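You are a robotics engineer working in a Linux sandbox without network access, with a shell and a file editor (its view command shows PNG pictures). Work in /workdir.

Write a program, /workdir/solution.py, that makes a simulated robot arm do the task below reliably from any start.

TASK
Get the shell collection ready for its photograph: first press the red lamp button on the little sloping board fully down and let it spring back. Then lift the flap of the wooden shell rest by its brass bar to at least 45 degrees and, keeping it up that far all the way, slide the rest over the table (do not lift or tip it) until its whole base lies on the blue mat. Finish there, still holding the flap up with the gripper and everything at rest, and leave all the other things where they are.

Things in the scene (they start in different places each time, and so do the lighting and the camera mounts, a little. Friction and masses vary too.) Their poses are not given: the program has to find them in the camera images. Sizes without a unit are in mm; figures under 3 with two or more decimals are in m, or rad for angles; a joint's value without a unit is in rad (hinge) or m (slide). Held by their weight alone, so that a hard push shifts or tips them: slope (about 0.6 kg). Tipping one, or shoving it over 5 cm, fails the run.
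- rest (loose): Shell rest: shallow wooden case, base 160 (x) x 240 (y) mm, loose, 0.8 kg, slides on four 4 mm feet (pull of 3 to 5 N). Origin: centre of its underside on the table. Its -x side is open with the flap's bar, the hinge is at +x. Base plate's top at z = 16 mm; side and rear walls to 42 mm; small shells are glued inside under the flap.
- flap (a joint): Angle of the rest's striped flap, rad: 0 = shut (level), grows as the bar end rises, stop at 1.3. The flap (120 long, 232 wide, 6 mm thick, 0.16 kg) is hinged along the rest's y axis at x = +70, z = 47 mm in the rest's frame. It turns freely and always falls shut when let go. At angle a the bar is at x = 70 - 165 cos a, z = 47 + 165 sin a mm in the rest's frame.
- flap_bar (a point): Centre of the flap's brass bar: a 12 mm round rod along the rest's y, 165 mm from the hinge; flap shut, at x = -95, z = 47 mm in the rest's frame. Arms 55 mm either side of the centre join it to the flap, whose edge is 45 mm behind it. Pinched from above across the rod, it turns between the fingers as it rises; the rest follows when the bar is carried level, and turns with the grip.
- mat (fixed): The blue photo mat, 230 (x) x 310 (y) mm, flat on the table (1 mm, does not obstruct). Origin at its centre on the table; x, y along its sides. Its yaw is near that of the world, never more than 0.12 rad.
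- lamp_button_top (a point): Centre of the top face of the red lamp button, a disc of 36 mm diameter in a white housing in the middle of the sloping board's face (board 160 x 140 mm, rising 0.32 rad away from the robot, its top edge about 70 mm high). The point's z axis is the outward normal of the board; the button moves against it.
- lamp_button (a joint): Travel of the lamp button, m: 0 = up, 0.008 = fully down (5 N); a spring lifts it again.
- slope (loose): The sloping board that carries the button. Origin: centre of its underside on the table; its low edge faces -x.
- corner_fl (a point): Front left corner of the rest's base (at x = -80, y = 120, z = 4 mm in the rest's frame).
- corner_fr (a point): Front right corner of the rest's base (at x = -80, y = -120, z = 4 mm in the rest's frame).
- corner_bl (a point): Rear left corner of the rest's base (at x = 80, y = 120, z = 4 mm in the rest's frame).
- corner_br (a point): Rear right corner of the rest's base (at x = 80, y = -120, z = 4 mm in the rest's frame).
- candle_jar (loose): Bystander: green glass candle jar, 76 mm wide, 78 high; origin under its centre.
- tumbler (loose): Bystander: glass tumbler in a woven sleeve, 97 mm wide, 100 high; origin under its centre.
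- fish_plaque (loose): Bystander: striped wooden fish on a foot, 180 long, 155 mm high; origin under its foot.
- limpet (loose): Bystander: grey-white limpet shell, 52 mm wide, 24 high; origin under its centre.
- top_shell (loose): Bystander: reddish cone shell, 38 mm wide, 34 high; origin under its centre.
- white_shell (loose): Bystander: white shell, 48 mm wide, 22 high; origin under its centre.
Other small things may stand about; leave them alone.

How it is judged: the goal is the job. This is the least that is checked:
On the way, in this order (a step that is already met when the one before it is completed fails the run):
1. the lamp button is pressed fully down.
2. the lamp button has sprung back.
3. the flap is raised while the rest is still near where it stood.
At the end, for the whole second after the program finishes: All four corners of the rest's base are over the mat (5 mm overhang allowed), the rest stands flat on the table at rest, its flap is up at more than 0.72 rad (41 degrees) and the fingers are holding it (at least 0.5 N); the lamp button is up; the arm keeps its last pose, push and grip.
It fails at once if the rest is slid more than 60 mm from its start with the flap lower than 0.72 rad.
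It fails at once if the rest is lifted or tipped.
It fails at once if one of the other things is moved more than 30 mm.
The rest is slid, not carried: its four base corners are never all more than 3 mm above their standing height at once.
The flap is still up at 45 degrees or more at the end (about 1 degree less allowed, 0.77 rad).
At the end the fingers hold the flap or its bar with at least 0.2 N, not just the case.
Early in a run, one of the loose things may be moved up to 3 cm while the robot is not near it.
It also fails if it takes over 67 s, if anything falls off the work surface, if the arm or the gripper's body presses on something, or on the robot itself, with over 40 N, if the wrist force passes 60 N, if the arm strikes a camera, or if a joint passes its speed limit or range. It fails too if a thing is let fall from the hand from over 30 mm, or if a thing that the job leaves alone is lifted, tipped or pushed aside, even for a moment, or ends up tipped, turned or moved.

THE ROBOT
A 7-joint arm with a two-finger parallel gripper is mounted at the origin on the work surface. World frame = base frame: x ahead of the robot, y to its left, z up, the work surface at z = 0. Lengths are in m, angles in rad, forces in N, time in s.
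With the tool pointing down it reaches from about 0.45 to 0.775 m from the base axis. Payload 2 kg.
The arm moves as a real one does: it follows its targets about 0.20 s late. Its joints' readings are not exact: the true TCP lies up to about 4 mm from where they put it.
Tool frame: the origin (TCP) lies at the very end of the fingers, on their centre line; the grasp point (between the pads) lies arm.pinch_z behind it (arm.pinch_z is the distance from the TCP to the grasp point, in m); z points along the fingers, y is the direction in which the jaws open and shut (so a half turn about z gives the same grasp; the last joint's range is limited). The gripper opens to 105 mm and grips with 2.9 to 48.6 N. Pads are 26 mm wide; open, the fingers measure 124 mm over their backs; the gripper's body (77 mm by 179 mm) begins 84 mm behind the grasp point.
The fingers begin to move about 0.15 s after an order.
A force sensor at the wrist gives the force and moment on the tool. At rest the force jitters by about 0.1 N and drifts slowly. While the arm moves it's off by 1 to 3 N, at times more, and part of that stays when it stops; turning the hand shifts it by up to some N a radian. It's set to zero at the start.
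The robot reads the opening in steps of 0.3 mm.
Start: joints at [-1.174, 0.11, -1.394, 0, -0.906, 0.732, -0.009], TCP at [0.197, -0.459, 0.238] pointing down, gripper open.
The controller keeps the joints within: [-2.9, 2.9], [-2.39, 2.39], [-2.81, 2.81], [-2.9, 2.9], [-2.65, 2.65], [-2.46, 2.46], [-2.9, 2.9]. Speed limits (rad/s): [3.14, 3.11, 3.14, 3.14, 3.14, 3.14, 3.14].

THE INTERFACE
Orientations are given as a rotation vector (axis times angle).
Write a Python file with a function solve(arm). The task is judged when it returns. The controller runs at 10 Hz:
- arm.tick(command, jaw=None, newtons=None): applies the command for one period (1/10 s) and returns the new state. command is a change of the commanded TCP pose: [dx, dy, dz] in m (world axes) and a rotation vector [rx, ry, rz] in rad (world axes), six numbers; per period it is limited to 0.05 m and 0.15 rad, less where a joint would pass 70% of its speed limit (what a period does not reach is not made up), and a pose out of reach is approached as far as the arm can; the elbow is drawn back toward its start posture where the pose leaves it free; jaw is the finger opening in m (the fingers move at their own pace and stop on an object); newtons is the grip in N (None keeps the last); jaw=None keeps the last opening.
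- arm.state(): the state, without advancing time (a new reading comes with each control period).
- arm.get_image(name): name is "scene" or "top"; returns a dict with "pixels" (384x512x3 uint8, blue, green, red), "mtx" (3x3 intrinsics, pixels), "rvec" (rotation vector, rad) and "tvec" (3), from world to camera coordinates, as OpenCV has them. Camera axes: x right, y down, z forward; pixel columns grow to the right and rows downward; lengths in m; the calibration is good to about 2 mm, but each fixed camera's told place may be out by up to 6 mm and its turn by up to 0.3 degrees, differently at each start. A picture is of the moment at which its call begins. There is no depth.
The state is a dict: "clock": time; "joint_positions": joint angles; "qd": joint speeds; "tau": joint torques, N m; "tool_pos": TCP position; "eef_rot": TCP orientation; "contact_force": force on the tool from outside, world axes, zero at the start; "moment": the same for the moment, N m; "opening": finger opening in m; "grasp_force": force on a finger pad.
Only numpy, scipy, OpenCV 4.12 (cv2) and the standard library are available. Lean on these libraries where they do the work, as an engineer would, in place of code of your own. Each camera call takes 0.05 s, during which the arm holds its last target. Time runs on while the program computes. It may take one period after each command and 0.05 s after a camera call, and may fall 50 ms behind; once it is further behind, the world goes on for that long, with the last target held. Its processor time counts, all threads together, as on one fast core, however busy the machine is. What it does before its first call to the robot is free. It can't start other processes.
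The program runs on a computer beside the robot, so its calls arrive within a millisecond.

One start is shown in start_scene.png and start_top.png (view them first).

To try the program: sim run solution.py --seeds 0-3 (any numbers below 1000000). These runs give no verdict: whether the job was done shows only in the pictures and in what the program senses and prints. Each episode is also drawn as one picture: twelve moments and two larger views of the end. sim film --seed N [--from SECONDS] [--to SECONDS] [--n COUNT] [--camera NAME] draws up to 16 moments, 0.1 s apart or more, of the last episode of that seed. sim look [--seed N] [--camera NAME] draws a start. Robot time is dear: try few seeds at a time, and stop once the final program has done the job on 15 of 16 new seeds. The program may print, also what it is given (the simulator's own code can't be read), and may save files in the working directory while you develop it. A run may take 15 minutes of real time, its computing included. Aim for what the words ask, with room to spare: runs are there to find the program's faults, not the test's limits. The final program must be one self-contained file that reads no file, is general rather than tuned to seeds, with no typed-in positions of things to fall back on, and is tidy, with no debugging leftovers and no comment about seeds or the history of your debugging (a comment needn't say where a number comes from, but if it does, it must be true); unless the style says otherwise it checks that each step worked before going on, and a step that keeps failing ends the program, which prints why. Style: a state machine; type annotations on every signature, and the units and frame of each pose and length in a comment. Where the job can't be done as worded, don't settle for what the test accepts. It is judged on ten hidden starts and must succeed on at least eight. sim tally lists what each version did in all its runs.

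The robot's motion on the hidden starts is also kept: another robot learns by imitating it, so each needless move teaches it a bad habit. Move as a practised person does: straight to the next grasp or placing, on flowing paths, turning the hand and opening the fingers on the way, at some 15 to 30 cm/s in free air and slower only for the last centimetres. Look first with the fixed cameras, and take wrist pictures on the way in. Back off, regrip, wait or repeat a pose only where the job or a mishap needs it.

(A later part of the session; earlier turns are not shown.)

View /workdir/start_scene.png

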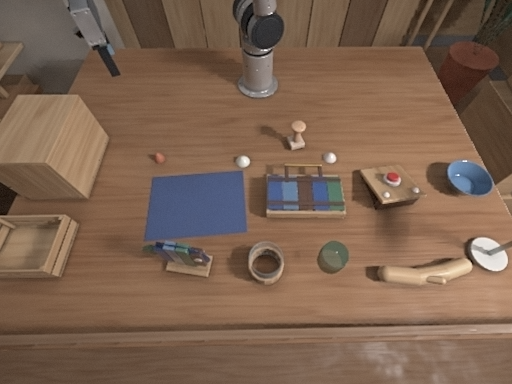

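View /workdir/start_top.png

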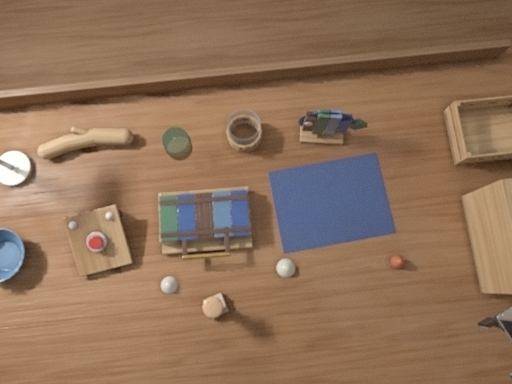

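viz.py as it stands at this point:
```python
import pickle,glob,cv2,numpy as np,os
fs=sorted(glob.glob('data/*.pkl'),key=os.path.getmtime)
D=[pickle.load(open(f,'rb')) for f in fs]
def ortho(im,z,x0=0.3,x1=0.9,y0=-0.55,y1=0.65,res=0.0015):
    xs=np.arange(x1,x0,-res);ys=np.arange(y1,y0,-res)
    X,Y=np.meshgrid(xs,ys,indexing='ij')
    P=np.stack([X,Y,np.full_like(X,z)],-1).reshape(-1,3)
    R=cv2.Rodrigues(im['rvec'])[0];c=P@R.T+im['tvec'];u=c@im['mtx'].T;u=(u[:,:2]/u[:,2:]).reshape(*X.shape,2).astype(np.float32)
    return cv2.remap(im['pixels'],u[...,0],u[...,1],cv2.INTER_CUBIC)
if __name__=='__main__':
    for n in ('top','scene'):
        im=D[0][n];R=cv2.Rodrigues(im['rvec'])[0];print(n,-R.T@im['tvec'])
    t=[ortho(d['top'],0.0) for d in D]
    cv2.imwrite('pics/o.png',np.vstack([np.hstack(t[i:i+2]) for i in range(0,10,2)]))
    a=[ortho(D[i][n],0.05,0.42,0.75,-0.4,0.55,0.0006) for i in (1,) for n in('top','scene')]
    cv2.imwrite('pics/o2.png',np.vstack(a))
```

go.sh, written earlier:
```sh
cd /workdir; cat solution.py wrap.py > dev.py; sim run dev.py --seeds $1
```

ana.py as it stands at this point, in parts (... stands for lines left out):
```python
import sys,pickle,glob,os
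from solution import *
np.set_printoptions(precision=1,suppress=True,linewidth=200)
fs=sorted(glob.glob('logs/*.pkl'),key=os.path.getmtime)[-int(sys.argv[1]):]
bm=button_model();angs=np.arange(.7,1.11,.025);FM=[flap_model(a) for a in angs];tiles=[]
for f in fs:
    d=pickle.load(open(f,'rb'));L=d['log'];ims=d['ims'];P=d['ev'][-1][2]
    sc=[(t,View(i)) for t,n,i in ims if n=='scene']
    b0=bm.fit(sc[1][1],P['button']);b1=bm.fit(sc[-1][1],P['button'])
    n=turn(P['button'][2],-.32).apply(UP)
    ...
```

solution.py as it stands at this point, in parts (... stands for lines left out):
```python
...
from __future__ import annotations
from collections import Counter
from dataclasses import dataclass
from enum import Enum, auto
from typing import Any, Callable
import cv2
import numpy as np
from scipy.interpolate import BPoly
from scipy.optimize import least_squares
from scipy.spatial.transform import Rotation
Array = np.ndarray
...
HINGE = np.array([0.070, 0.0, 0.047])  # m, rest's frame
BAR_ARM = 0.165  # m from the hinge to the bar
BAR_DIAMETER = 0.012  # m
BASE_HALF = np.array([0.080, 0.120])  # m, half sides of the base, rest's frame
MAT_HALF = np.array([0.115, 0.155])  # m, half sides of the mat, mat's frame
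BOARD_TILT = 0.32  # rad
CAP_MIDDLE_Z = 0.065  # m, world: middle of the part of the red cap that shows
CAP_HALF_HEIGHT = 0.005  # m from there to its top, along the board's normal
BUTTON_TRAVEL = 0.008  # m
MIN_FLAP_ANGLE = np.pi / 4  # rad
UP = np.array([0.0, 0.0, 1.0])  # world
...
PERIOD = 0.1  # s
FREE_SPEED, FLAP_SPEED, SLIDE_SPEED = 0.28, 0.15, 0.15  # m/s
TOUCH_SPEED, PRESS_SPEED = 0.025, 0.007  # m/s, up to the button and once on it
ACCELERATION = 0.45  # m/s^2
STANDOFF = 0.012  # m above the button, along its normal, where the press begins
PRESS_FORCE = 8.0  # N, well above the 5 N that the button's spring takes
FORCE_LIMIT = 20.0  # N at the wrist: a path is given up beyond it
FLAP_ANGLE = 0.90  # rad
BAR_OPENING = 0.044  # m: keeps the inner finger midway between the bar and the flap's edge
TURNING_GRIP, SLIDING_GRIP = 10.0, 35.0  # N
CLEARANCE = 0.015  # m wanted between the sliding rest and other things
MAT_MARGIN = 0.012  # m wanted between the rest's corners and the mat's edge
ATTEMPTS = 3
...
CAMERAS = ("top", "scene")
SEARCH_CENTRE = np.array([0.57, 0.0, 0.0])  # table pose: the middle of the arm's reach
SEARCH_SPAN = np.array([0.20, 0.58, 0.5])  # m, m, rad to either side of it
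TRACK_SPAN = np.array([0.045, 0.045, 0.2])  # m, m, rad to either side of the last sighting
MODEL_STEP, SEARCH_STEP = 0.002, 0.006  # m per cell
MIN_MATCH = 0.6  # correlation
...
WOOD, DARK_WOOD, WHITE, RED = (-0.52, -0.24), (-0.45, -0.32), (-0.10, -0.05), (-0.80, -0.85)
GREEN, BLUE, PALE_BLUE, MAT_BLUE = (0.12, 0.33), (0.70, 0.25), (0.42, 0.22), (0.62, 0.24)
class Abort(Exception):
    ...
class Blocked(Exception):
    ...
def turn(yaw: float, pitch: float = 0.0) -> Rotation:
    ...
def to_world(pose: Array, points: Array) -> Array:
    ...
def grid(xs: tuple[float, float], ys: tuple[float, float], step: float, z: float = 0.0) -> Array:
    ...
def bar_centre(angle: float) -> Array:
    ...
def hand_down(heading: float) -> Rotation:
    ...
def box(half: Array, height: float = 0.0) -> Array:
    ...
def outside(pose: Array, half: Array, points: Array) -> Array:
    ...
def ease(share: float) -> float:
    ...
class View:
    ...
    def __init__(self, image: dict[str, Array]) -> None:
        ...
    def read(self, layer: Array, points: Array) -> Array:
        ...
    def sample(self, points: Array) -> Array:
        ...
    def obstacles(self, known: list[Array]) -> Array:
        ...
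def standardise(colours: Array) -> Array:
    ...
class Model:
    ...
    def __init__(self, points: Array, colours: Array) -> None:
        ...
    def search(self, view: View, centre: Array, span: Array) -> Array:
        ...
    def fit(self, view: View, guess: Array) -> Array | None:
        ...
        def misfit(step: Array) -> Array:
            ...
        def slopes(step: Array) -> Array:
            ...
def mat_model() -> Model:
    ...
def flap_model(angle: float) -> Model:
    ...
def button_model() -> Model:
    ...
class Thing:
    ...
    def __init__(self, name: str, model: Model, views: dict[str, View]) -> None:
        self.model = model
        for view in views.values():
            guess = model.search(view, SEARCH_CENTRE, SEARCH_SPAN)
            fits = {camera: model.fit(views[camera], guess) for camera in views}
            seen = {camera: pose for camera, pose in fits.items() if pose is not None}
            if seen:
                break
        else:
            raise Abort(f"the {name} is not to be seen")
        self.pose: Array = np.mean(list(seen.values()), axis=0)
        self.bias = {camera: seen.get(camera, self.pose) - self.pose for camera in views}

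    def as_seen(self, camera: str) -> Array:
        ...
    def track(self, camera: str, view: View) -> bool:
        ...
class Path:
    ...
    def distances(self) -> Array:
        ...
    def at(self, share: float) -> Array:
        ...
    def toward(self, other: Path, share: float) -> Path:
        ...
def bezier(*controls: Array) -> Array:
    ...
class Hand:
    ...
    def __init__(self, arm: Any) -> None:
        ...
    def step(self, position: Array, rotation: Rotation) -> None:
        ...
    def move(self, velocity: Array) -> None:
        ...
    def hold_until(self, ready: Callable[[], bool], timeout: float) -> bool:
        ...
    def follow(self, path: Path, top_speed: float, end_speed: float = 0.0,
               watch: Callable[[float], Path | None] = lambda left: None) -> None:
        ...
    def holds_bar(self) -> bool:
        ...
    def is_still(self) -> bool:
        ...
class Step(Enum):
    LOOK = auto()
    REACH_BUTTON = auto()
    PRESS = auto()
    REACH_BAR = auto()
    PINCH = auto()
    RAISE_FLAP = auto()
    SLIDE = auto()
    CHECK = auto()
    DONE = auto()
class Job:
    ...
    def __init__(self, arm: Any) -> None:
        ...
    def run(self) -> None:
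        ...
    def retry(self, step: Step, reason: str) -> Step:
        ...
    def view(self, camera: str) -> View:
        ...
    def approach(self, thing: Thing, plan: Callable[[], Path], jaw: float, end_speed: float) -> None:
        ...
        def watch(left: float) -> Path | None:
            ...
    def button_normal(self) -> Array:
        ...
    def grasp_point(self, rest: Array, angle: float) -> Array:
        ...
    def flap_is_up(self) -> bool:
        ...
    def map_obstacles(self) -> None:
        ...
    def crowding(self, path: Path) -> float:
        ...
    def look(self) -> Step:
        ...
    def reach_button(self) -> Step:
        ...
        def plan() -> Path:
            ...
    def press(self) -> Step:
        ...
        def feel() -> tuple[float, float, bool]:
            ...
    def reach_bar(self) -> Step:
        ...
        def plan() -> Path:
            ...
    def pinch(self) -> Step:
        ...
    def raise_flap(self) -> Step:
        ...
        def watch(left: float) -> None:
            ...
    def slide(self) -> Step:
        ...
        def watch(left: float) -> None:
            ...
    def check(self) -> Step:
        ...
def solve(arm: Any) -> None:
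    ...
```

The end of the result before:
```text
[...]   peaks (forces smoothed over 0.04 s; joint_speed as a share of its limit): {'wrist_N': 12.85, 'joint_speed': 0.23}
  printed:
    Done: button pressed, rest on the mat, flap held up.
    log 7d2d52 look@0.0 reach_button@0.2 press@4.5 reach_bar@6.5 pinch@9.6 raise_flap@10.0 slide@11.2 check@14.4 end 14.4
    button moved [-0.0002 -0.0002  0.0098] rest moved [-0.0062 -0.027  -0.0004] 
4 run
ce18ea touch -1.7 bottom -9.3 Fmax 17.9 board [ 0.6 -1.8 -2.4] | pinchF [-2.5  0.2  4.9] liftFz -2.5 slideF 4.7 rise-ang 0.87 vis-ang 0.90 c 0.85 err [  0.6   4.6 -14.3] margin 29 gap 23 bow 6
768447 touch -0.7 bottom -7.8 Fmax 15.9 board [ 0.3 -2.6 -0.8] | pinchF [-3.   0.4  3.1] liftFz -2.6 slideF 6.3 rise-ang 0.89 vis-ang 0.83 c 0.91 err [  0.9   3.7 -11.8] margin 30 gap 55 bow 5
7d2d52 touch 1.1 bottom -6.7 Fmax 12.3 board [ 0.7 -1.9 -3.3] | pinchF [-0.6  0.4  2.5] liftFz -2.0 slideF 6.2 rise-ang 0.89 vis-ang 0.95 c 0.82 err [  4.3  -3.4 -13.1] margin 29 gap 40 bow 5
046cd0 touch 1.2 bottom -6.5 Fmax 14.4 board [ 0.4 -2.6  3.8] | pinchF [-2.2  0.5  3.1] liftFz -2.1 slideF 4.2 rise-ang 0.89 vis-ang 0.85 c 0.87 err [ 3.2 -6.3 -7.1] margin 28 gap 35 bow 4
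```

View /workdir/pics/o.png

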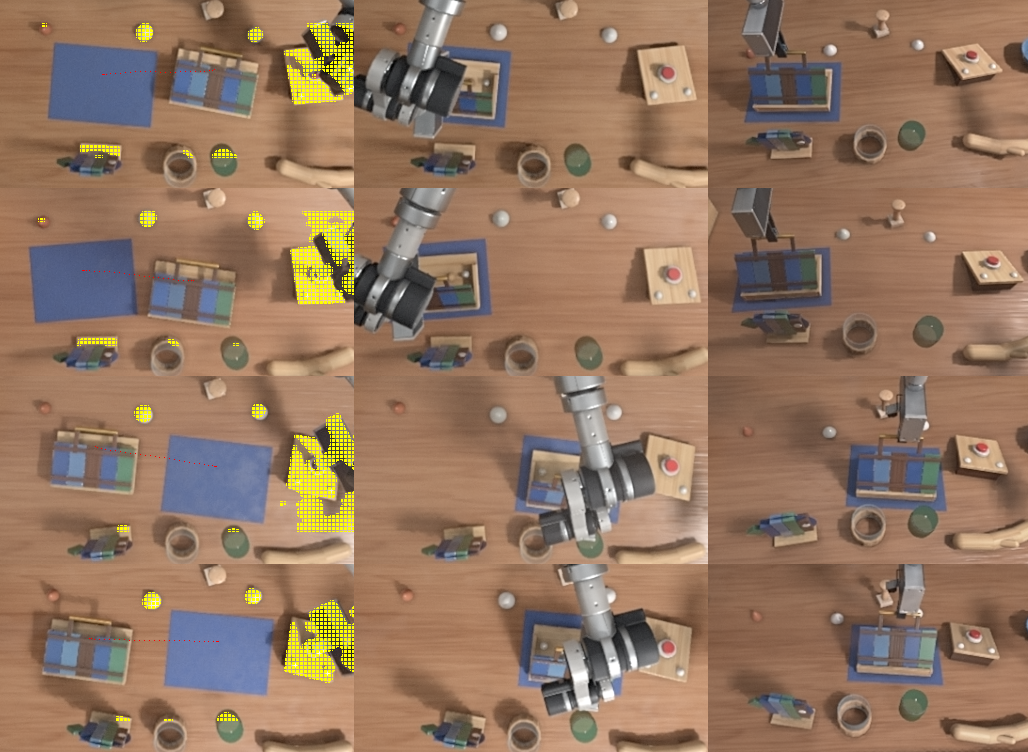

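```bash
cd /workdir; cat > t4.py <<'E'
from viz import *
from solution import *
out=[]
for d in D[:4]:
    row=[]
    for n in CAMERAS:
        v=View(d[n]);P=lambda p:cv2.perspectiveTransform(np.array([p],float),v.projection)[0]
        c=P([[.34,.135,.04]])[0].astype(int);big=cv2.resize(d[n]['pixels'][c[1]-25:c[1]+25,c[0]-25:c[0]+25],None,fx=8,fy=8,interpolation=cv2.INTER_CUBIC)
        for p in P([[.335,.135,z] for z in np.arange(0,.141,.02)]): cv2.circle(big,tuple(((p-c+25.5)*8).astype(int)),2,(255,0,0),-1)
        row.append(big)
    out.append(np.vstack(row))
cv2.imwrite('pics/o.png',np.hstack(out))
E
python3 t4.py; sim film --seed 11 --from 7.2 --to 10.2 --n 12
```

View /workdir/pics/o.png

```text
picture: /workdir/pics/part_0_11.png
```

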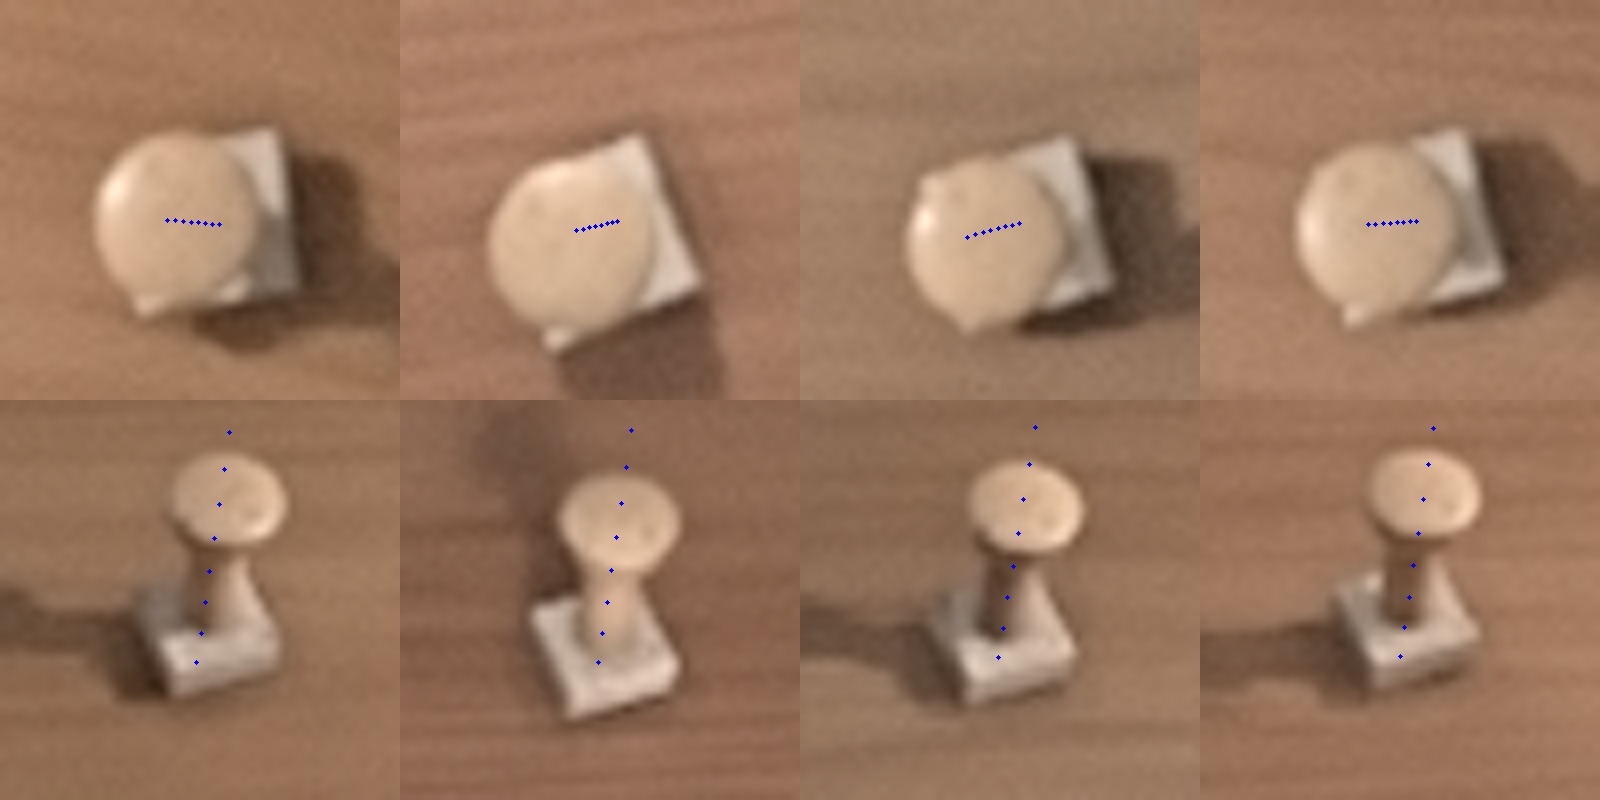

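```bash
cd /workdir; cat > inject.py <<'E'

_ap=Job.approach; _n={}
def _approach(self,thing,plan,jaw,end):
    k=_n[id(thing)]=_n.get(id(thing),0)+1
    off=np.zeros(3)
    if k==1: off=np.array([0,-0.042,0]) if thing is self.button else np.array([-0.04,0,0.012])
    def p():
        q=plan(); q.points=q.points+np.linspace(0,1,len(q.points))[:,None]**.5*off; return q
    _ap(self,thing,p,jaw,end)
Job.approach=_approach
_sl=Job.slide
def _slide(self):
    k=_n['s']=_n.get('s',0)+1
    if k>1: return _sl(self)
    m=self.mat.pose.copy(); self.mat.pose=m+[0,0.028,0]
    mid=(m+self.rest.pose)/2
    self.obstacles=np.vstack([self.obstacles,[mid[0]-0.085,mid[1],0]])
    r=_sl(self); self.mat.pose=m; return r
Job.slide=_slide
E
cat solution.py inject.py wrap.py > dev_faults.py; sim run dev_faults.py --seeds 11; python3 ana.py 1
```

```text
seed 11: ran (20.6 s, 0.05 s of it while the program computed)
  peaks (forces smoothed over 0.04 s; joint_speed as a share of its limit): {'wrist_N': 15.46, 'joint_speed': 0.24}
  printed:
    Trying again: the fingers did not meet the button's stop
    Trying again: the fingers did not close on the bar
    Trying again: the rest is not well inside the mat
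    Done: button pressed, rest on the mat, flap held up.
    log ce18ea look@0.0 reach_button@0.1 press@4.3 reach_button@5.9 press@7.2 reach_bar@9.2 pinch@11.2 reach_bar@12.2 pinch@13.9 raise_flap@14.3 slide@15.5 check@18.2 slide@18.2 check@19.1 end 19.2
    first {'button': array([0.5105, 0.4182, 0.103 ]), 'rest': array([ 0.5524,  0.1113, -0.1859]), 'mat': array([ 0.555 , -0.1945, -0.0869])}
    button moved [ 0.     -0.0003  0.0056] rest moved [-0.0084  0.0254 -0.0008] 
seed 11 drawn, picture: /workdir/pics/film_20_11.png
1 run
ce18ea touch -2.2 bottom -20.8 Fmax 15.3 board [ 1.  -1.2 -5.6] | pinchF [-3.   0.3  4.7] liftFz -2.1 slideF 4.8 rise-ang 0.87 vis-ang 0.95 c 0.85 err [ 0.8  1.5 -8.3] margin 33 gap 9 bow 28
```

```bash
cd /workdir; sed -n 1,150p solution.py; awk 'length>110' solution.py; wc -l solution.py; python3 -m pyflakes solution.py
```

```text
"""Press the lamp button, raise the shell rest's flap and slide the rest onto the mat.

Lengths are in m, angles in rad, forces in N and times in s. "World" is the robot's base
frame. A "table pose" is (x m, y m, yaw rad) in the world.
"""
from __future__ import annotations

from collections import Counter
from dataclasses import dataclass
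from enum import Enum, auto
from typing import Any, Callable

import cv2
import numpy as np
from scipy.interpolate import BPoly
from scipy.optimize import least_squares
from scipy.spatial.transform import Rotation

Array = np.ndarray

# The things.
HINGE = np.array([0.070, 0.0, 0.047])  # m, rest's frame
BAR_ARM = 0.165  # m from the hinge to the bar
BAR_DIAMETER = 0.012  # m
BASE_HALF = np.array([0.080, 0.120])  # m, half sides of the base, rest's frame
MAT_HALF = np.array([0.115, 0.155])  # m, half sides of the mat, mat's frame
BOARD_TILT = 0.32  # rad
CAP_MIDDLE_Z = 0.065  # m, world: middle of the part of the red cap that shows
CAP_HALF_HEIGHT = 0.005  # m from there to its top, along the board's normal
BUTTON_TRAVEL = 0.008  # m
MIN_FLAP_ANGLE = np.pi / 4  # rad
UP = np.array([0.0, 0.0, 1.0])  # world

# The motion.
PERIOD = 0.1  # s
FREE_SPEED, FLAP_SPEED, SLIDE_SPEED = 0.28, 0.15, 0.15  # m/s
TOUCH_SPEED, PRESS_SPEED = 0.025, 0.007  # m/s, up to the button and once on it
ACCELERATION = 0.45  # m/s^2
STANDOFF = 0.012  # m above the button, along its normal, where the press begins
PRESS_FORCE = 8.0  # N, well above the 5 N that the button's spring takes
FORCE_LIMIT = 20.0  # N at the wrist: a path is given up beyond it
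FLAP_ANGLE = 0.90  # rad
BAR_OPENING = 0.044  # m: keeps the inner finger midway between the bar and the flap's edge
TURNING_GRIP, SLIDING_GRIP = 10.0, 35.0  # N
CLEARANCE = 0.015  # m wanted between the sliding rest and other things
MAT_MARGIN = 0.012  # m wanted between the rest's corners and the mat's edge
ATTEMPTS = 3

# The pictures.
CAMERAS = ("top", "scene")
SEARCH_CENTRE = np.array([0.57, 0.0, 0.0])  # table pose: the middle of the arm's reach
SEARCH_SPAN = np.array([0.20, 0.58, 0.5])  # m, m, rad to either side of it
TRACK_SPAN = np.array([0.045, 0.045, 0.2])  # m, m, rad to either side of the last sighting
MODEL_STEP, SEARCH_STEP = 0.002, 0.006  # m per cell
MIN_MATCH = 0.6  # correlation

# Colours as (log B/R, log G/R), which hardly change with shade.
WOOD, DARK_WOOD, WHITE, RED = (-0.52, -0.24), (-0.45, -0.32), (-0.10, -0.05), (-0.80, -0.85)
GREEN, BLUE, PALE_BLUE, MAT_BLUE = (0.12, 0.33), (0.70, 0.25), (0.42, 0.22), (0.62, 0.24)


class Abort(Exception):
    """The job cannot go on; the message says why."""


class Blocked(Exception):
    """The hand met an unexpected force on its path."""


# ---------------------------------------------------------------- geometry

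def turn(yaw: float, pitch: float = 0.0) -> Rotation:
    """Pitch about y, then yaw about z (rad)."""
    return Rotation.from_euler("yz", [pitch, yaw])


def to_world(pose: Array, points: Array) -> Array:
    """Points (m) in the frame of a thing at a table pose, brought into the world."""
    cos, sin = np.cos(pose[2]), np.sin(pose[2])
    return points @ np.array([[cos, sin, 0.0], [-sin, cos, 0.0], [0.0, 0.0, 1.0]]) + [*pose[:2], 0.0]


def grid(xs: tuple[float, float], ys: tuple[float, float], step: float, z: float = 0.0) -> Array:
    """Level grid of points (m), x down the rows and y along the columns."""
    x, y = np.meshgrid(np.arange(xs[0], xs[1] + step / 2, step),
                       np.arange(ys[0], ys[1] + step / 2, step), indexing="ij")
    return np.dstack([x, y, np.full_like(x, z)])


def bar_centre(angle: float) -> Array:
    """Centre of the bar (m, rest's frame) with the flap at an angle (rad)."""
    return HINGE + BAR_ARM * np.array([-np.cos(angle), 0.0, np.sin(angle)])


def hand_down(heading: float) -> Rotation:
    """Tool pointing down, jaws opening along a heading (rad from the world's x)."""
    return turn(heading + np.pi / 2) * Rotation.from_rotvec([np.pi, 0.0, 0.0])


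def box(half: Array, height: float = 0.0) -> Array:
    """Corners (m, its own frame) of a box on the table with these half sides and height (m)."""
    return np.array([[x, y, z] for x in (-half[0], half[0]) for y in (-half[1], half[1])
                     for z in (0.0, height)])


def outside(pose: Array, half: Array, points: Array) -> Array:
    """How far (m) points (m, world) lie outside a rectangle at a table pose; negative inside."""
    local = (points - [*pose[:2], 0.0]) @ turn(pose[2]).as_matrix()
    return (np.abs(local[:, :2]) - half).max(axis=1)


def ease(share: float) -> float:
    """Smooth rise from 0 to 1 as a share goes from 0 to 1."""
    return float(1.0 - np.cos(np.pi * min(1.0, share))) / 2


# ---------------------------------------------------------------- seeing

class View:
    """One calibrated picture, as colour ratios that can be sampled at world points."""

    def __init__(self, image: dict[str, Array]) -> None:
        log = np.log(cv2.GaussianBlur(image["pixels"].astype(np.float32), (0, 0), 0.7) + 4.0)
        self.colours = log[..., :2] - log[..., 2:]
        self.brightness = log[..., 1].copy()
        extrinsic = np.column_stack([cv2.Rodrigues(image["rvec"])[0], image["tvec"]])
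        self.projection = image["mtx"] @ extrinsic  # world (m) to pixels

    def read(self, layer: Array, points: Array) -> Array:
        """Values that a picture-sized layer has at a grid of points (m, world)."""
        pixels = cv2.perspectiveTransform(points, self.projection).astype(np.float32)
        return cv2.remap(layer, pixels, None, cv2.INTER_LINEAR, borderMode=cv2.BORDER_REPLICATE)

    def sample(self, points: Array) -> Array:
        """Colours seen at a grid of points (m, world)."""
        return self.read(self.colours, points)

    def obstacles(self, known: list[Array]) -> Array:
        """Points (m, world) that do not look like bare table, outside the known boxes (m, world)."""
        unexplained = np.ones_like(self.brightness)
        for corners in known:
            pixels = cv2.perspectiveTransform(corners[None], self.projection)
            cv2.fillConvexPoly(unexplained, cv2.convexHull(pixels.round().astype(np.int32)), 0.0)
        low, high = SEARCH_CENTRE - SEARCH_SPAN, SEARCH_CENTRE + SEARCH_SPAN
        area = grid((low[0], high[0]), (low[1], high[1]), 0.004)
        free = self.read(unexplained, area) > 0.99
        green = cv2.GaussianBlur(self.sample(area)[..., 1], (0, 0), 1.0)
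        light = self.read(self.brightness, area)
        green, light = green - np.median(green[free]), light - np.median(light[free])
        odd = free & ((np.abs(green) > 0.15) | ((green > 0.06) & (light > 0.0)))  # not mere shadow
604 solution.py
```

```bash
cd /workdir; python3 - <<'E'
s=open('solution.py').read()
def rep(a,b):
    global s
    assert s.count(a)==1,a
    s=s.replace(a,b)
rep('''        for view in views.values():
            guess = model.search(view, SEARCH_CENTRE, SEARCH_SPAN)
            fits = {camera: model.fit(views[camera], guess) for camera in views}
            seen = {camera: pose for camera, pose in fits.items() if pose is not None}
            if seen:
                break
        else:
            raise Abort(f"the {name} is not to be seen")
        self.pose: Array = np.mean(list(seen.values()), axis=0)
        self.bias = {camera: seen.get(camera, self.pose) - self.pose for camera in views}
''','''        seen: dict[str, Array] = {}  # table pose by camera
        for view in views.values():
            guess = model.search(view, SEARCH_CENTRE, SEARCH_SPAN)
            fits = {camera: model.fit(views[camera], guess) for camera in views}
            seen = max({camera: pose for camera, pose in fits.items() if pose is not None}, seen, key=len)
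            if len(seen) == len(views):
                break
        if not seen:
            raise Abort(f"the {name} is not to be seen")
        self.pose: Array = np.mean(list(seen.values()), axis=0)  # table pose
        # Each camera's own error, as a difference of table poses.
        self.bias = {camera: seen.get(camera, self.pose) - self.pose for camera in views}
''')
rep("# m: keeps the inner finger midway between the bar and the flap's edge","# m: leaves the inner finger room between the bar and the flap's edge")
open('solution.py','w').write(s)
E
cat > t5.py <<'E'
from viz import *
import solution as S
from solution import *
pics=[{n:d[n] for n in CAMERAS} for d in D]+[{n:i for _,n,i in pickle.load(open(f,'rb'))['ims'][:2]} for f in glob.glob('logs/*.pkl')]
def corr(m,v,p): return float((standardise(v.sample(to_world(p,m.points)))*m.colours).sum())
for name,m in dict(b=button_model(),r=flap_model(0),m=mat_model()).items():
    T=[];Fa=[]
    for p in pics:
        S.MIN_MATCH=.6
        vs={n:View(p[n]) for n in CAMERAS};t=Thing(name,m,vs);T.append([corr(m,vs[n],t.as_seen(n)) for n in CAMERAS]);S.MIN_MATCH=-1;f=[]
        for n,v in vs.items():
            px=cv2.perspectiveTransform(m.points,v.projection) if 0 else cv2.perspectiveTransform(to_world(t.pose,m.points),v.projection)
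            cv2.fillConvexPoly(v.colours,cv2.convexHull(px.reshape(-1,2).astype(np.int32)),(-.6,-.35))
            v.colours+=np.random.randn(*v.colours.shape).astype('f4')*.01
            f.append(corr(m,v,m.fit(v,m.search(v,SEARCH_CENTRE,SEARCH_SPAN))))
        Fa.append(f)
    print(name,'true min',np.min(T,0).round(2),'best false',np.max(Fa,0).round(2))
E
python3 t5.py; bash go.sh 100-105 | grep -v -e first -e drawn -e printed; python3 ana.py 6
```

View /workdir/pics/o.png

```text
b true min [0.69 0.75] best false [0.59 0.59]
r true min [0.92 0.88] best false [0.55 0.52]
m true min [0.96 0.92] best false [0.49 0.43]
seed 100: ran (14.67 s, 0.17 s of it while the program computed)
  peaks (forces smoothed over 0.04 s; joint_speed as a share of its limit): {'wrist_N': 14.71, 'joint_speed': 0.24}
    Done: button pressed, rest on the mat, flap held up.
    log 535a2a look@0.0 reach_button@0.2 press@4.5 reach_bar@6.5 pinch@8.4 raise_flap@8.8 slide@10.1 check@13.2 end 13.3
    button moved [ 0.0005 -0.0006  0.0189] rest moved [0.0107 0.0193 0.0019] 
seed 101: ran (15.16 s, 0.06 s of it while the program computed)
  peaks (forces smoothed over 0.04 s; joint_speed as a share of its limit): {'wrist_N': 18.36, 'joint_speed': 0.24}
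    Done: button pressed, rest on the mat, flap held up.
    log 11a0b3 look@0.0 reach_button@0.2 press@4.5 reach_bar@6.5 pinch@9.5 raise_flap@9.9 slide@11.1 check@13.7 end 13.8
    button moved [ 0.0002 -0.      0.0017] rest moved [-0.0237  0.0015 -0.0004] 
seed 102: ran (14.15 s, 0.05 s of it while the program computed)
  peaks (forces smoothed over 0.04 s; joint_speed as a share of its limit): {'wrist_N': 14.35, 'joint_speed': 0.24}
    Done: button pressed, rest on the mat, flap held up.
    log 4af287 look@0.0 reach_button@0.1 press@4.4 reach_bar@6.2 pinch@8.1 raise_flap@8.5 slide@9.7 check@12.7 end 12.8
    button moved [-0.0001 -0.      0.0005] rest moved [-0.0227 -0.003  -0.0029] 
seed 103: ran (15.92 s, 0.12 s of it while the program computed)
  peaks (forces smoothed over 0.04 s; joint_speed as a share of its limit): {'wrist_N': 13.28, 'joint_speed': 0.24}
    Done: button pressed, rest on the mat, flap held up.
    log 56448b look@0.0 reach_button@0.2 press@4.5 reach_bar@6.4 pinch@9.7 raise_flap@10.1 slide@11.3 check@14.5 end 14.5
    button moved [-0.0003 -0.0001  0.0067] rest moved [-0.0134 -0.0107 -0.0005] 
seed 104: ran (14.14 s, 0.14 s of it while the program computed)
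  peaks (forces smoothed over 0.04 s; joint_speed as a share of its limit): {'wrist_N': 13.71, 'joint_speed': 0.22}
    Done: button pressed, rest on the mat, flap held up.
    log b0d072 look@0.0 reach_button@0.2 press@4.4 reach_bar@6.3 pinch@8.2 raise_flap@8.6 slide@9.8 check@12.7 end 12.7
    button moved [-0.     -0.0002  0.0032] rest moved [-0.0209 -0.0138  0.0004] 
seed 105: ran (14.96 s, 0.06 s of it while the program computed)
  peaks (forces smoothed over 0.04 s; joint_speed as a share of its limit): {'wrist_N': 15.63, 'joint_speed': 0.25}
    Done: button pressed, rest on the mat, flap held up.
    log 369e15 look@0.0 reach_button@0.2 press@4.5 reach_bar@6.6 pinch@8.4 raise_flap@8.8 slide@10.0 check@13.5 end 13.6
    button moved [ 0.0006  0.     -0.0008] rest moved [0.0111 0.0236 0.0038] 
6 run
4af287 touch -1.8 bottom -7.8 Fmax 14.4 board [ 1.1 -2.  -0.2] | pinchF [-1.3  0.2  2.7] liftFz -2.3 slideF 5.7 rise-ang 0.87 vis-ang 0.93 c 0.85 err [  4.    3.7 -20.4] margin 29 gap 30 bow 4
11a0b3 touch 0.5 bottom -7.0 Fmax 18.2 board [ 0.7 -1.9  4.9] | pinchF [-1.9  0.5  4.5] liftFz -2.7 slideF 4.1 rise-ang 0.87 vis-ang 0.98 c 0.80 err [  5.4  -3.2 -12.6] margin 28 gap 27 bow 6
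56448b touch 0.5 bottom -6.8 Fmax 13.3 board [ 0.7 -2.4  2.8] | pinchF [-2.   0.8  3.8] liftFz -3.0 slideF 6.0 rise-ang 0.88 vis-ang 0.85 c 0.85 err [  3.5  -4.2 -12.9] margin 30 gap 59 bow 4
535a2a touch 0.4 bottom -7.5 Fmax 14.3 board [  0.5  -1.6 -16. ] | pinchF [-1.9  0.7  2.3] liftFz -2.6 slideF 5.6 rise-ang 0.89 vis-ang 0.95 c 0.83 err [  1.3   2.2 -24.8] margin 31 gap 38 bow 4
b0d072 touch -0.9 bottom -8.3 Fmax 13.9 board [ 0.5 -2.1  3.7] | pinchF [-2.7  0.2  4. ] liftFz -2.0 slideF 5.1 rise-ang 0.89 vis-ang 0.88 c 0.85 err [  0.7   5.2 -16.5] margin 28 gap 56 bow 4
369e15 touch 0.6 bottom -7.3 Fmax 15.4 board [-0.  -1.8  3.3] | pinchF [-1.8 -0.1  3. ] liftFz -2.2 slideF 5.6 rise-ang 0.88 vis-ang 0.93 c 0.84 err [  4.3   3.1 -21.6] margin 28 gap 77 bow 6
```

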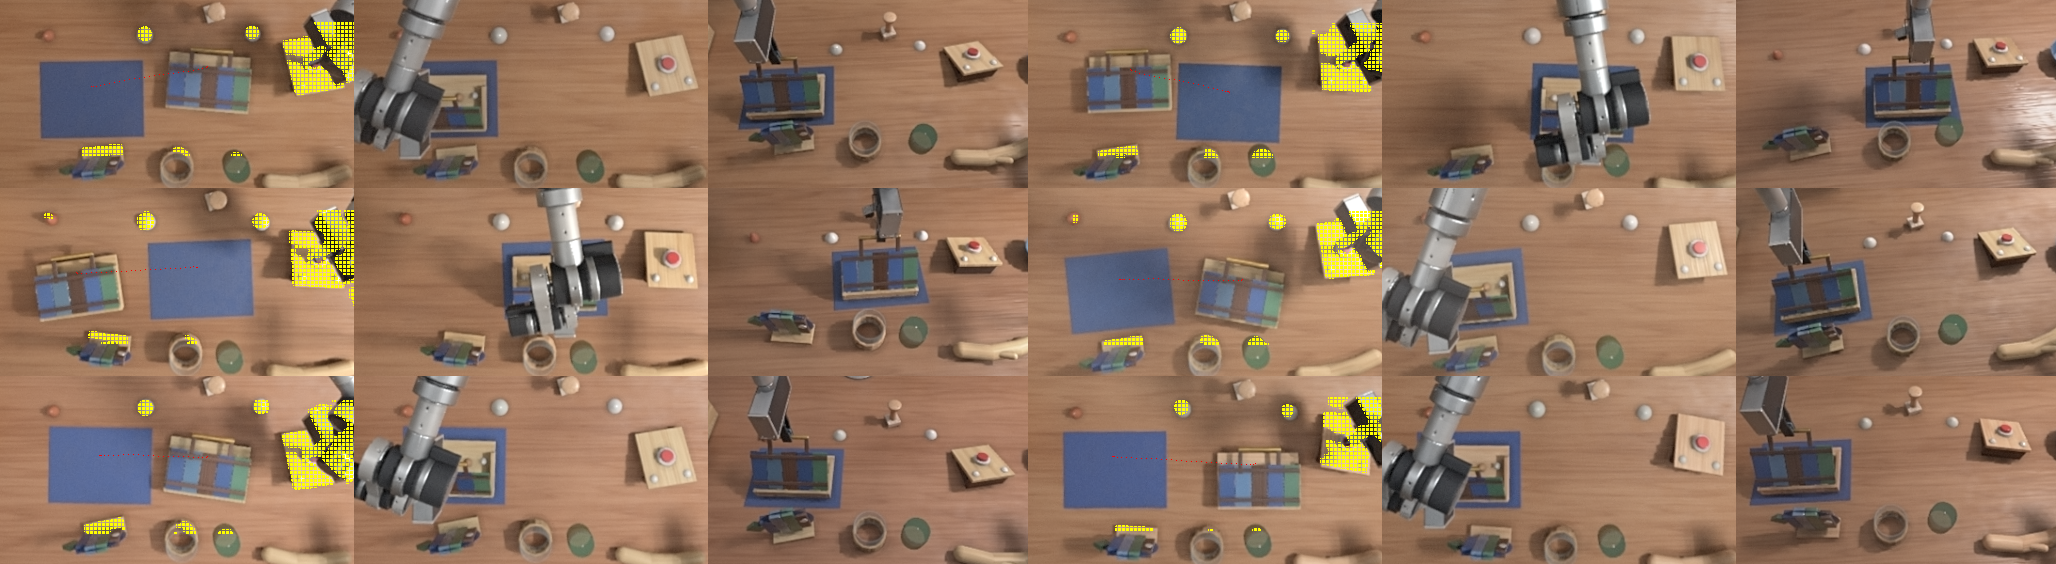

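```bash
cd /workdir; bash go.sh 106-111 | grep -v -e first -e drawn -e printed; python3 ana.py 6
cat > t6.py <<'E'
import pickle,glob,os
from solution import *
fs=sorted(glob.glob('logs/*.pkl'),key=os.path.getmtime)[-12:];out=[]
for f in fs:
    ims=pickle.load(open(f,'rb'))['ims'];a,b=ims[1][2]['pixels'],ims[-1][2]['pixels']
    g=[cv2.GaussianBlur(x,(0,0),.7).astype('f4') for x in(a,b)]
    out.append(np.clip(128+3*(g[1]-g[0]),0,255).astype('u1')[90:310,90:450])
cv2.imwrite('pics/o2.png',np.vstack([np.hstack(out[i:i+4]) for i in range(0,12,4)]))
E
python3 t6.py; sim run solution.py --seeds 112-115
```

View /workdir/pics/o.png

View /workdir/pics/o2.png

```text
seed 106: ran (16.17 s, 0.07 s of it while the program computed)
  peaks (forces smoothed over 0.04 s; joint_speed as a share of its limit): {'wrist_N': 19.34, 'joint_speed': 0.24}
    Done: button pressed, rest on the mat, flap held up.
    log f1b742 look@0.0 reach_button@0.2 press@4.5 reach_bar@6.5 pinch@9.8 raise_flap@10.2 slide@11.4 check@14.7 end 14.8
    button moved [ 0.     -0.     -0.0033] rest moved [ 0.0254 -0.0089  0.0014] 
seed 107: ran (14.62 s, 0.12 s of it while the program computed)
  peaks (forces smoothed over 0.04 s; joint_speed as a share of its limit): {'wrist_N': 16.51, 'joint_speed': 0.24}
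    Done: button pressed, rest on the mat, flap held up.
    log 7b275a look@0.0 reach_button@0.2 press@4.5 reach_bar@6.4 pinch@8.5 raise_flap@8.9 slide@10.1 check@13.2 end 13.2
    button moved [ 0.0002 -0.0004  0.0037] rest moved [-0.0121 -0.0232  0.0011] 
seed 108: ran (14.57 s, 0.07 s of it while the program computed)
  peaks (forces smoothed over 0.04 s; joint_speed as a share of its limit): {'wrist_N': 16.31, 'joint_speed': 0.24}
    Done: button pressed, rest on the mat, flap held up.
    log cdf62d look@0.0 reach_button@0.2 press@4.5 reach_bar@6.4 pinch@8.4 raise_flap@8.8 slide@10.0 check@13.1 end 13.2
    button moved [-0.0002 -0.0005  0.0112] rest moved [-0.0207 -0.0114  0.0049] 
seed 109: ran (16.02 s, 0.12 s of it while the program computed)
  peaks (forces smoothed over 0.04 s; joint_speed as a share of its limit): {'wrist_N': 17.3, 'joint_speed': 0.22}
    Done: button pressed, rest on the mat, flap held up.
    log af15b9 look@0.0 reach_button@0.2 press@4.5 reach_bar@6.4 pinch@9.6 raise_flap@10.0 slide@11.2 check@14.6 end 14.6
    button moved [0.0002 0.0001 0.0049] rest moved [-0.0141 -0.0061 -0.0026] 
seed 110: ran (15.61 s, 0.11 s of it while the program computed)
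  peaks (forces smoothed over 0.04 s; joint_speed as a share of its limit): {'wrist_N': 14.64, 'joint_speed': 0.25}
    Done: button pressed, rest on the mat, flap held up.
    log 1e46cb look@0.0 reach_button@0.2 press@4.5 reach_bar@6.6 pinch@9.7 raise_flap@10.1 slide@11.3 check@14.2 end 14.2
    button moved [-0.0001 -0.      0.0006] rest moved [ 0.0144 -0.0199 -0.0037] 
seed 111: ran (14.82 s, 0.12 s of it while the program computed)
  peaks (forces smoothed over 0.04 s; joint_speed as a share of its limit): {'wrist_N': 15.96, 'joint_speed': 0.25}
    Done: button pressed, rest on the mat, flap held up.
    log 435eb7 look@0.0 reach_button@0.2 press@4.5 reach_bar@6.6 pinch@8.6 raise_flap@9.0 slide@10.2 check@13.4 end 13.4
    button moved [ 0.0004 -0.0003  0.009 ] rest moved [-0.0268  0.012  -0.0019] 
6 run
7b275a touch 1.7 bottom -5.6 Fmax 15.8 board [ 0.3 -1.4 -1.6] | pinchF [-1.5  0.5  3.1] liftFz -2.7 slideF 6.5 rise-ang 0.89 vis-ang 0.83 c 0.86 err [  3.4   4.2 -16. ] margin 29 gap 45 bow 4
cdf62d touch -1.9 bottom -8.2 Fmax 15.7 board [ 1.  -1.7  0.5] | pinchF [-3.1 -0.7  4.1] liftFz -2.3 slideF 5.5 rise-ang 0.87 vis-ang 0.85 c 0.91 err [ -0.8   3.4 -11.1] margin 31 gap 43 bow 7
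f1b742 touch -2.0 bottom -8.8 Fmax 19.8 board [ 0.7 -1.4  7.9] | pinchF [-0.5  3.2  4.8] liftFz -2.6 slideF 4.9 rise-ang 0.88 vis-ang 0.95 c 0.82 err [  0.1  -3.9 -13.9] margin 30 gap 33 bow 8
af15b9 touch -0.5 bottom -7.3 Fmax 16.9 board [-0.2 -2.5  2.5] | pinchF [-1.5 -0.5  3.4] liftFz -2.3 slideF 4.8 rise-ang 0.88 vis-ang 0.88 c 0.84 err [  3.5  -4.9 -11.5] margin 29 gap 70 bow 5
435eb7 touch 0.3 bottom -7.4 Fmax 15.5 board [ 0.3 -1.9 -5.5] | pinchF [-3.   0.3  5.2] liftFz -2.1 slideF 5.0 rise-ang 0.88 vis-ang 0.83 c 0.91 err [-1.4  3.  -8.4] margin 31 gap 27 bow 2
1e46cb touch 0.3 bottom -7.4 Fmax 14.1 board [ 0.5 -1.3  0.7] | pinchF [-3.   0.3  4.3] liftFz -2.5 slideF 6.2 rise-ang 0.88 vis-ang 0.90 c 0.83 err [  0.1  -5.7 -10.5] margin 28 gap 68 bow 5
seed 112: ran (14.06 s, 0.06 s of it while the program computed)
  peaks (forces smoothed over 0.04 s; joint_speed as a share of its limit): {'wrist_N': 17.18, 'joint_speed': 0.21}
  printed:
    Done: button pressed, rest on the mat, flap held up.
seed 113: ran (13.96 s, 0.06 s of it while the program computed)
  peaks (forces smoothed over 0.04 s; joint_speed as a share of its limit): {'wrist_N': 13.43, 'joint_speed': 0.23}
  printed:
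    Done: button pressed, rest on the mat, flap held up.
seed 114: ran (15.55 s, 0.05 s of it while the program computed)
  peaks (forces smoothed over 0.04 s; joint_speed as a share of its limit): {'wrist_N': 15.43, 'joint_speed': 0.25}
  printed:
    Done: button pressed, rest on the mat, flap held up.
seed 115: ran (16.07 s, 0.07 s of it while the program computed)
  peaks (forces smoothed over 0.04 s; joint_speed as a share of its limit): {'wrist_N': 15.38, 'joint_speed': 0.24}
  printed:
    Done: button pressed, rest on the mat, flap held up.
seed 112 drawn, picture: /workdir/pics/film_36_112.png
seed 113 drawn, picture: /workdir/pics/film_36_113.png
seed 114 drawn, picture: /workdir/pics/film_36_114.png
seed 115 drawn, picture: /workdir/pics/film_36_115.png
4 run
```

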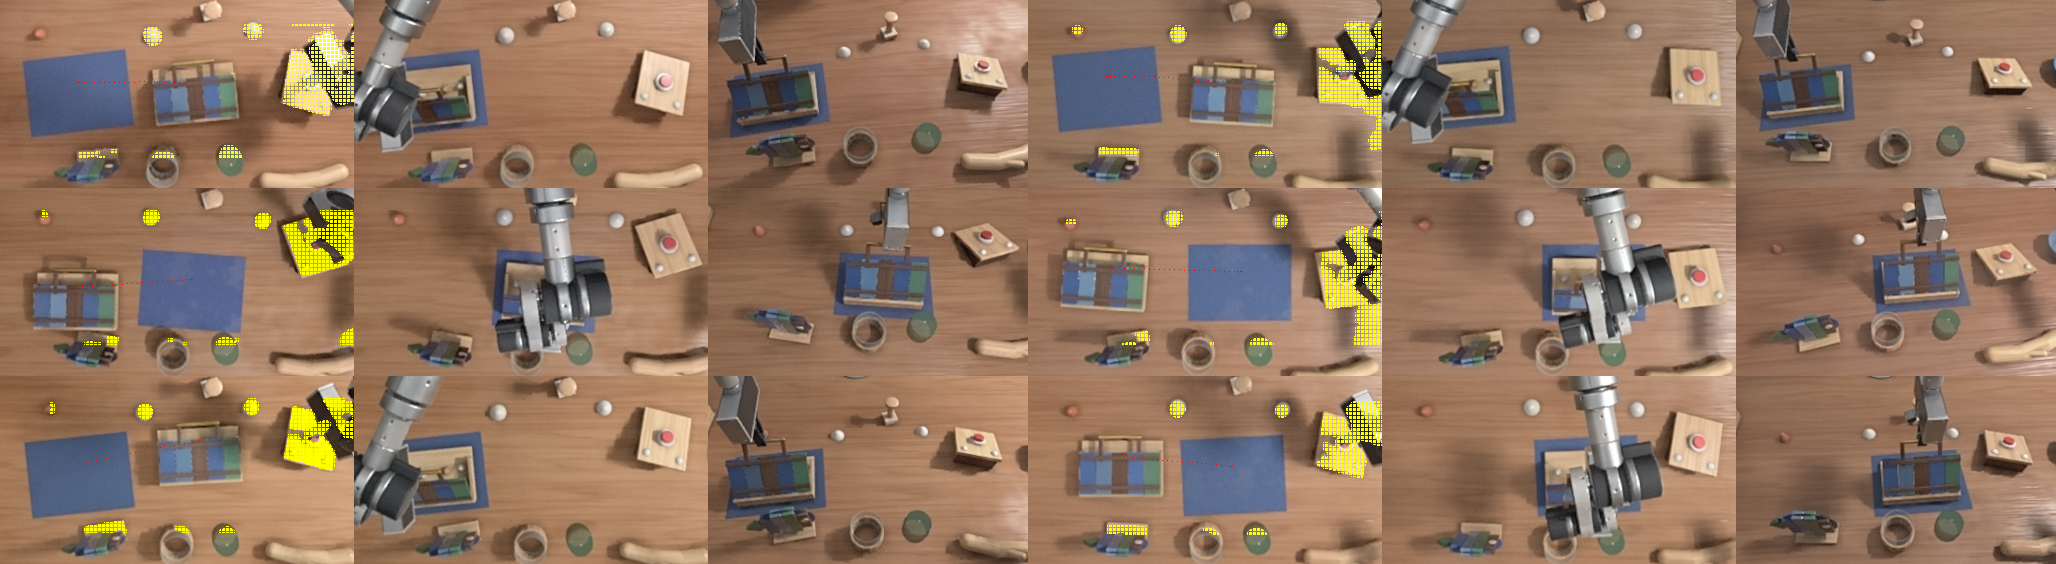

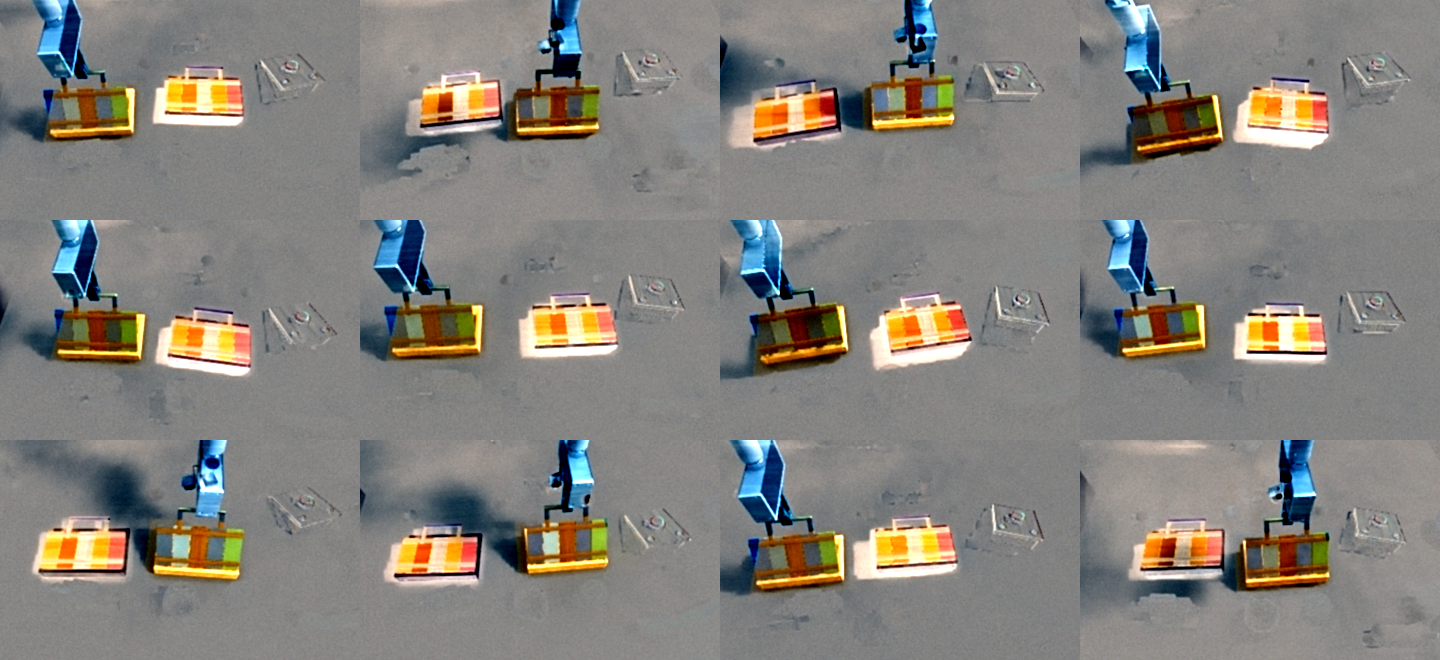

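```bash
cd /workdir; python3 -c "
import cv2,numpy as np
a=[cv2.imread(f'pics/film_36_{s}.png')[675:] for s in range(112,116)]
cv2.imwrite('pics/o.png',cv2.resize(np.vstack([np.hstack(a[:2]),np.hstack(a[2:])]),None,fx=.8,fy=.8))"; sim tally; grep -n -i -e seed -e debug -e 'open(' solution.py
```

View /workdir/pics/o.png

```text
version 1, capture.py: 10 runs, on seeds 0-9; peak wrist force 0 N, highest fall 0 mm, largest shift of a thing to be left alone 0 mm
version 2, dev.py: 1 runs, on seeds 0; peak wrist force 16 N, highest fall 0 mm, largest shift of a thing to be left alone 0 mm
version 3, dev.py: 4 runs, on seeds 0-3; peak wrist force 26 N, highest fall 0 mm, largest shift of a thing to be left alone 0 mm
version 4, dev.py: 4 runs, on seeds 10-13; peak wrist force 18 N, highest fall 0 mm, largest shift of a thing to be left alone 0 mm
version 5, dev_faults.py: 1 runs, on seeds 11; peak wrist force 16 N, highest fall 0 mm, largest shift of a thing to be left alone 0 mm
version 6, dev.py: 12 runs, on seeds 100-111; peak wrist force 19 N, highest fall 0 mm, largest shift of a thing to be left alone 0 mm
version 7, solution.py as it stands: 4 runs, on seeds 112-115; peak wrist force 17 N, highest fall 0 mm, largest shift of a thing to be left alone 0 mm
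```

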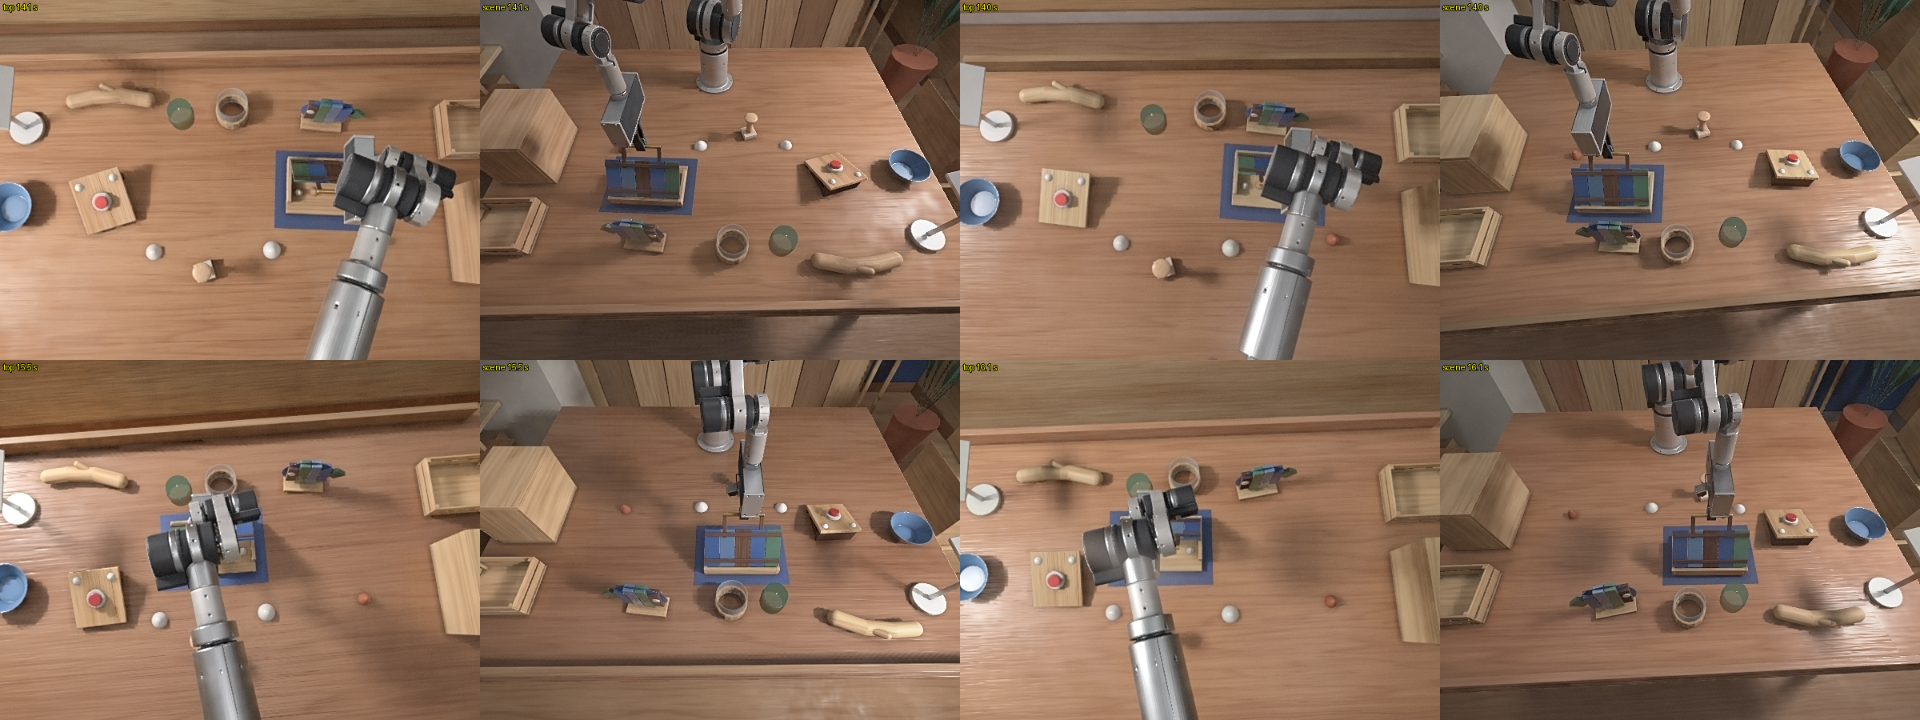

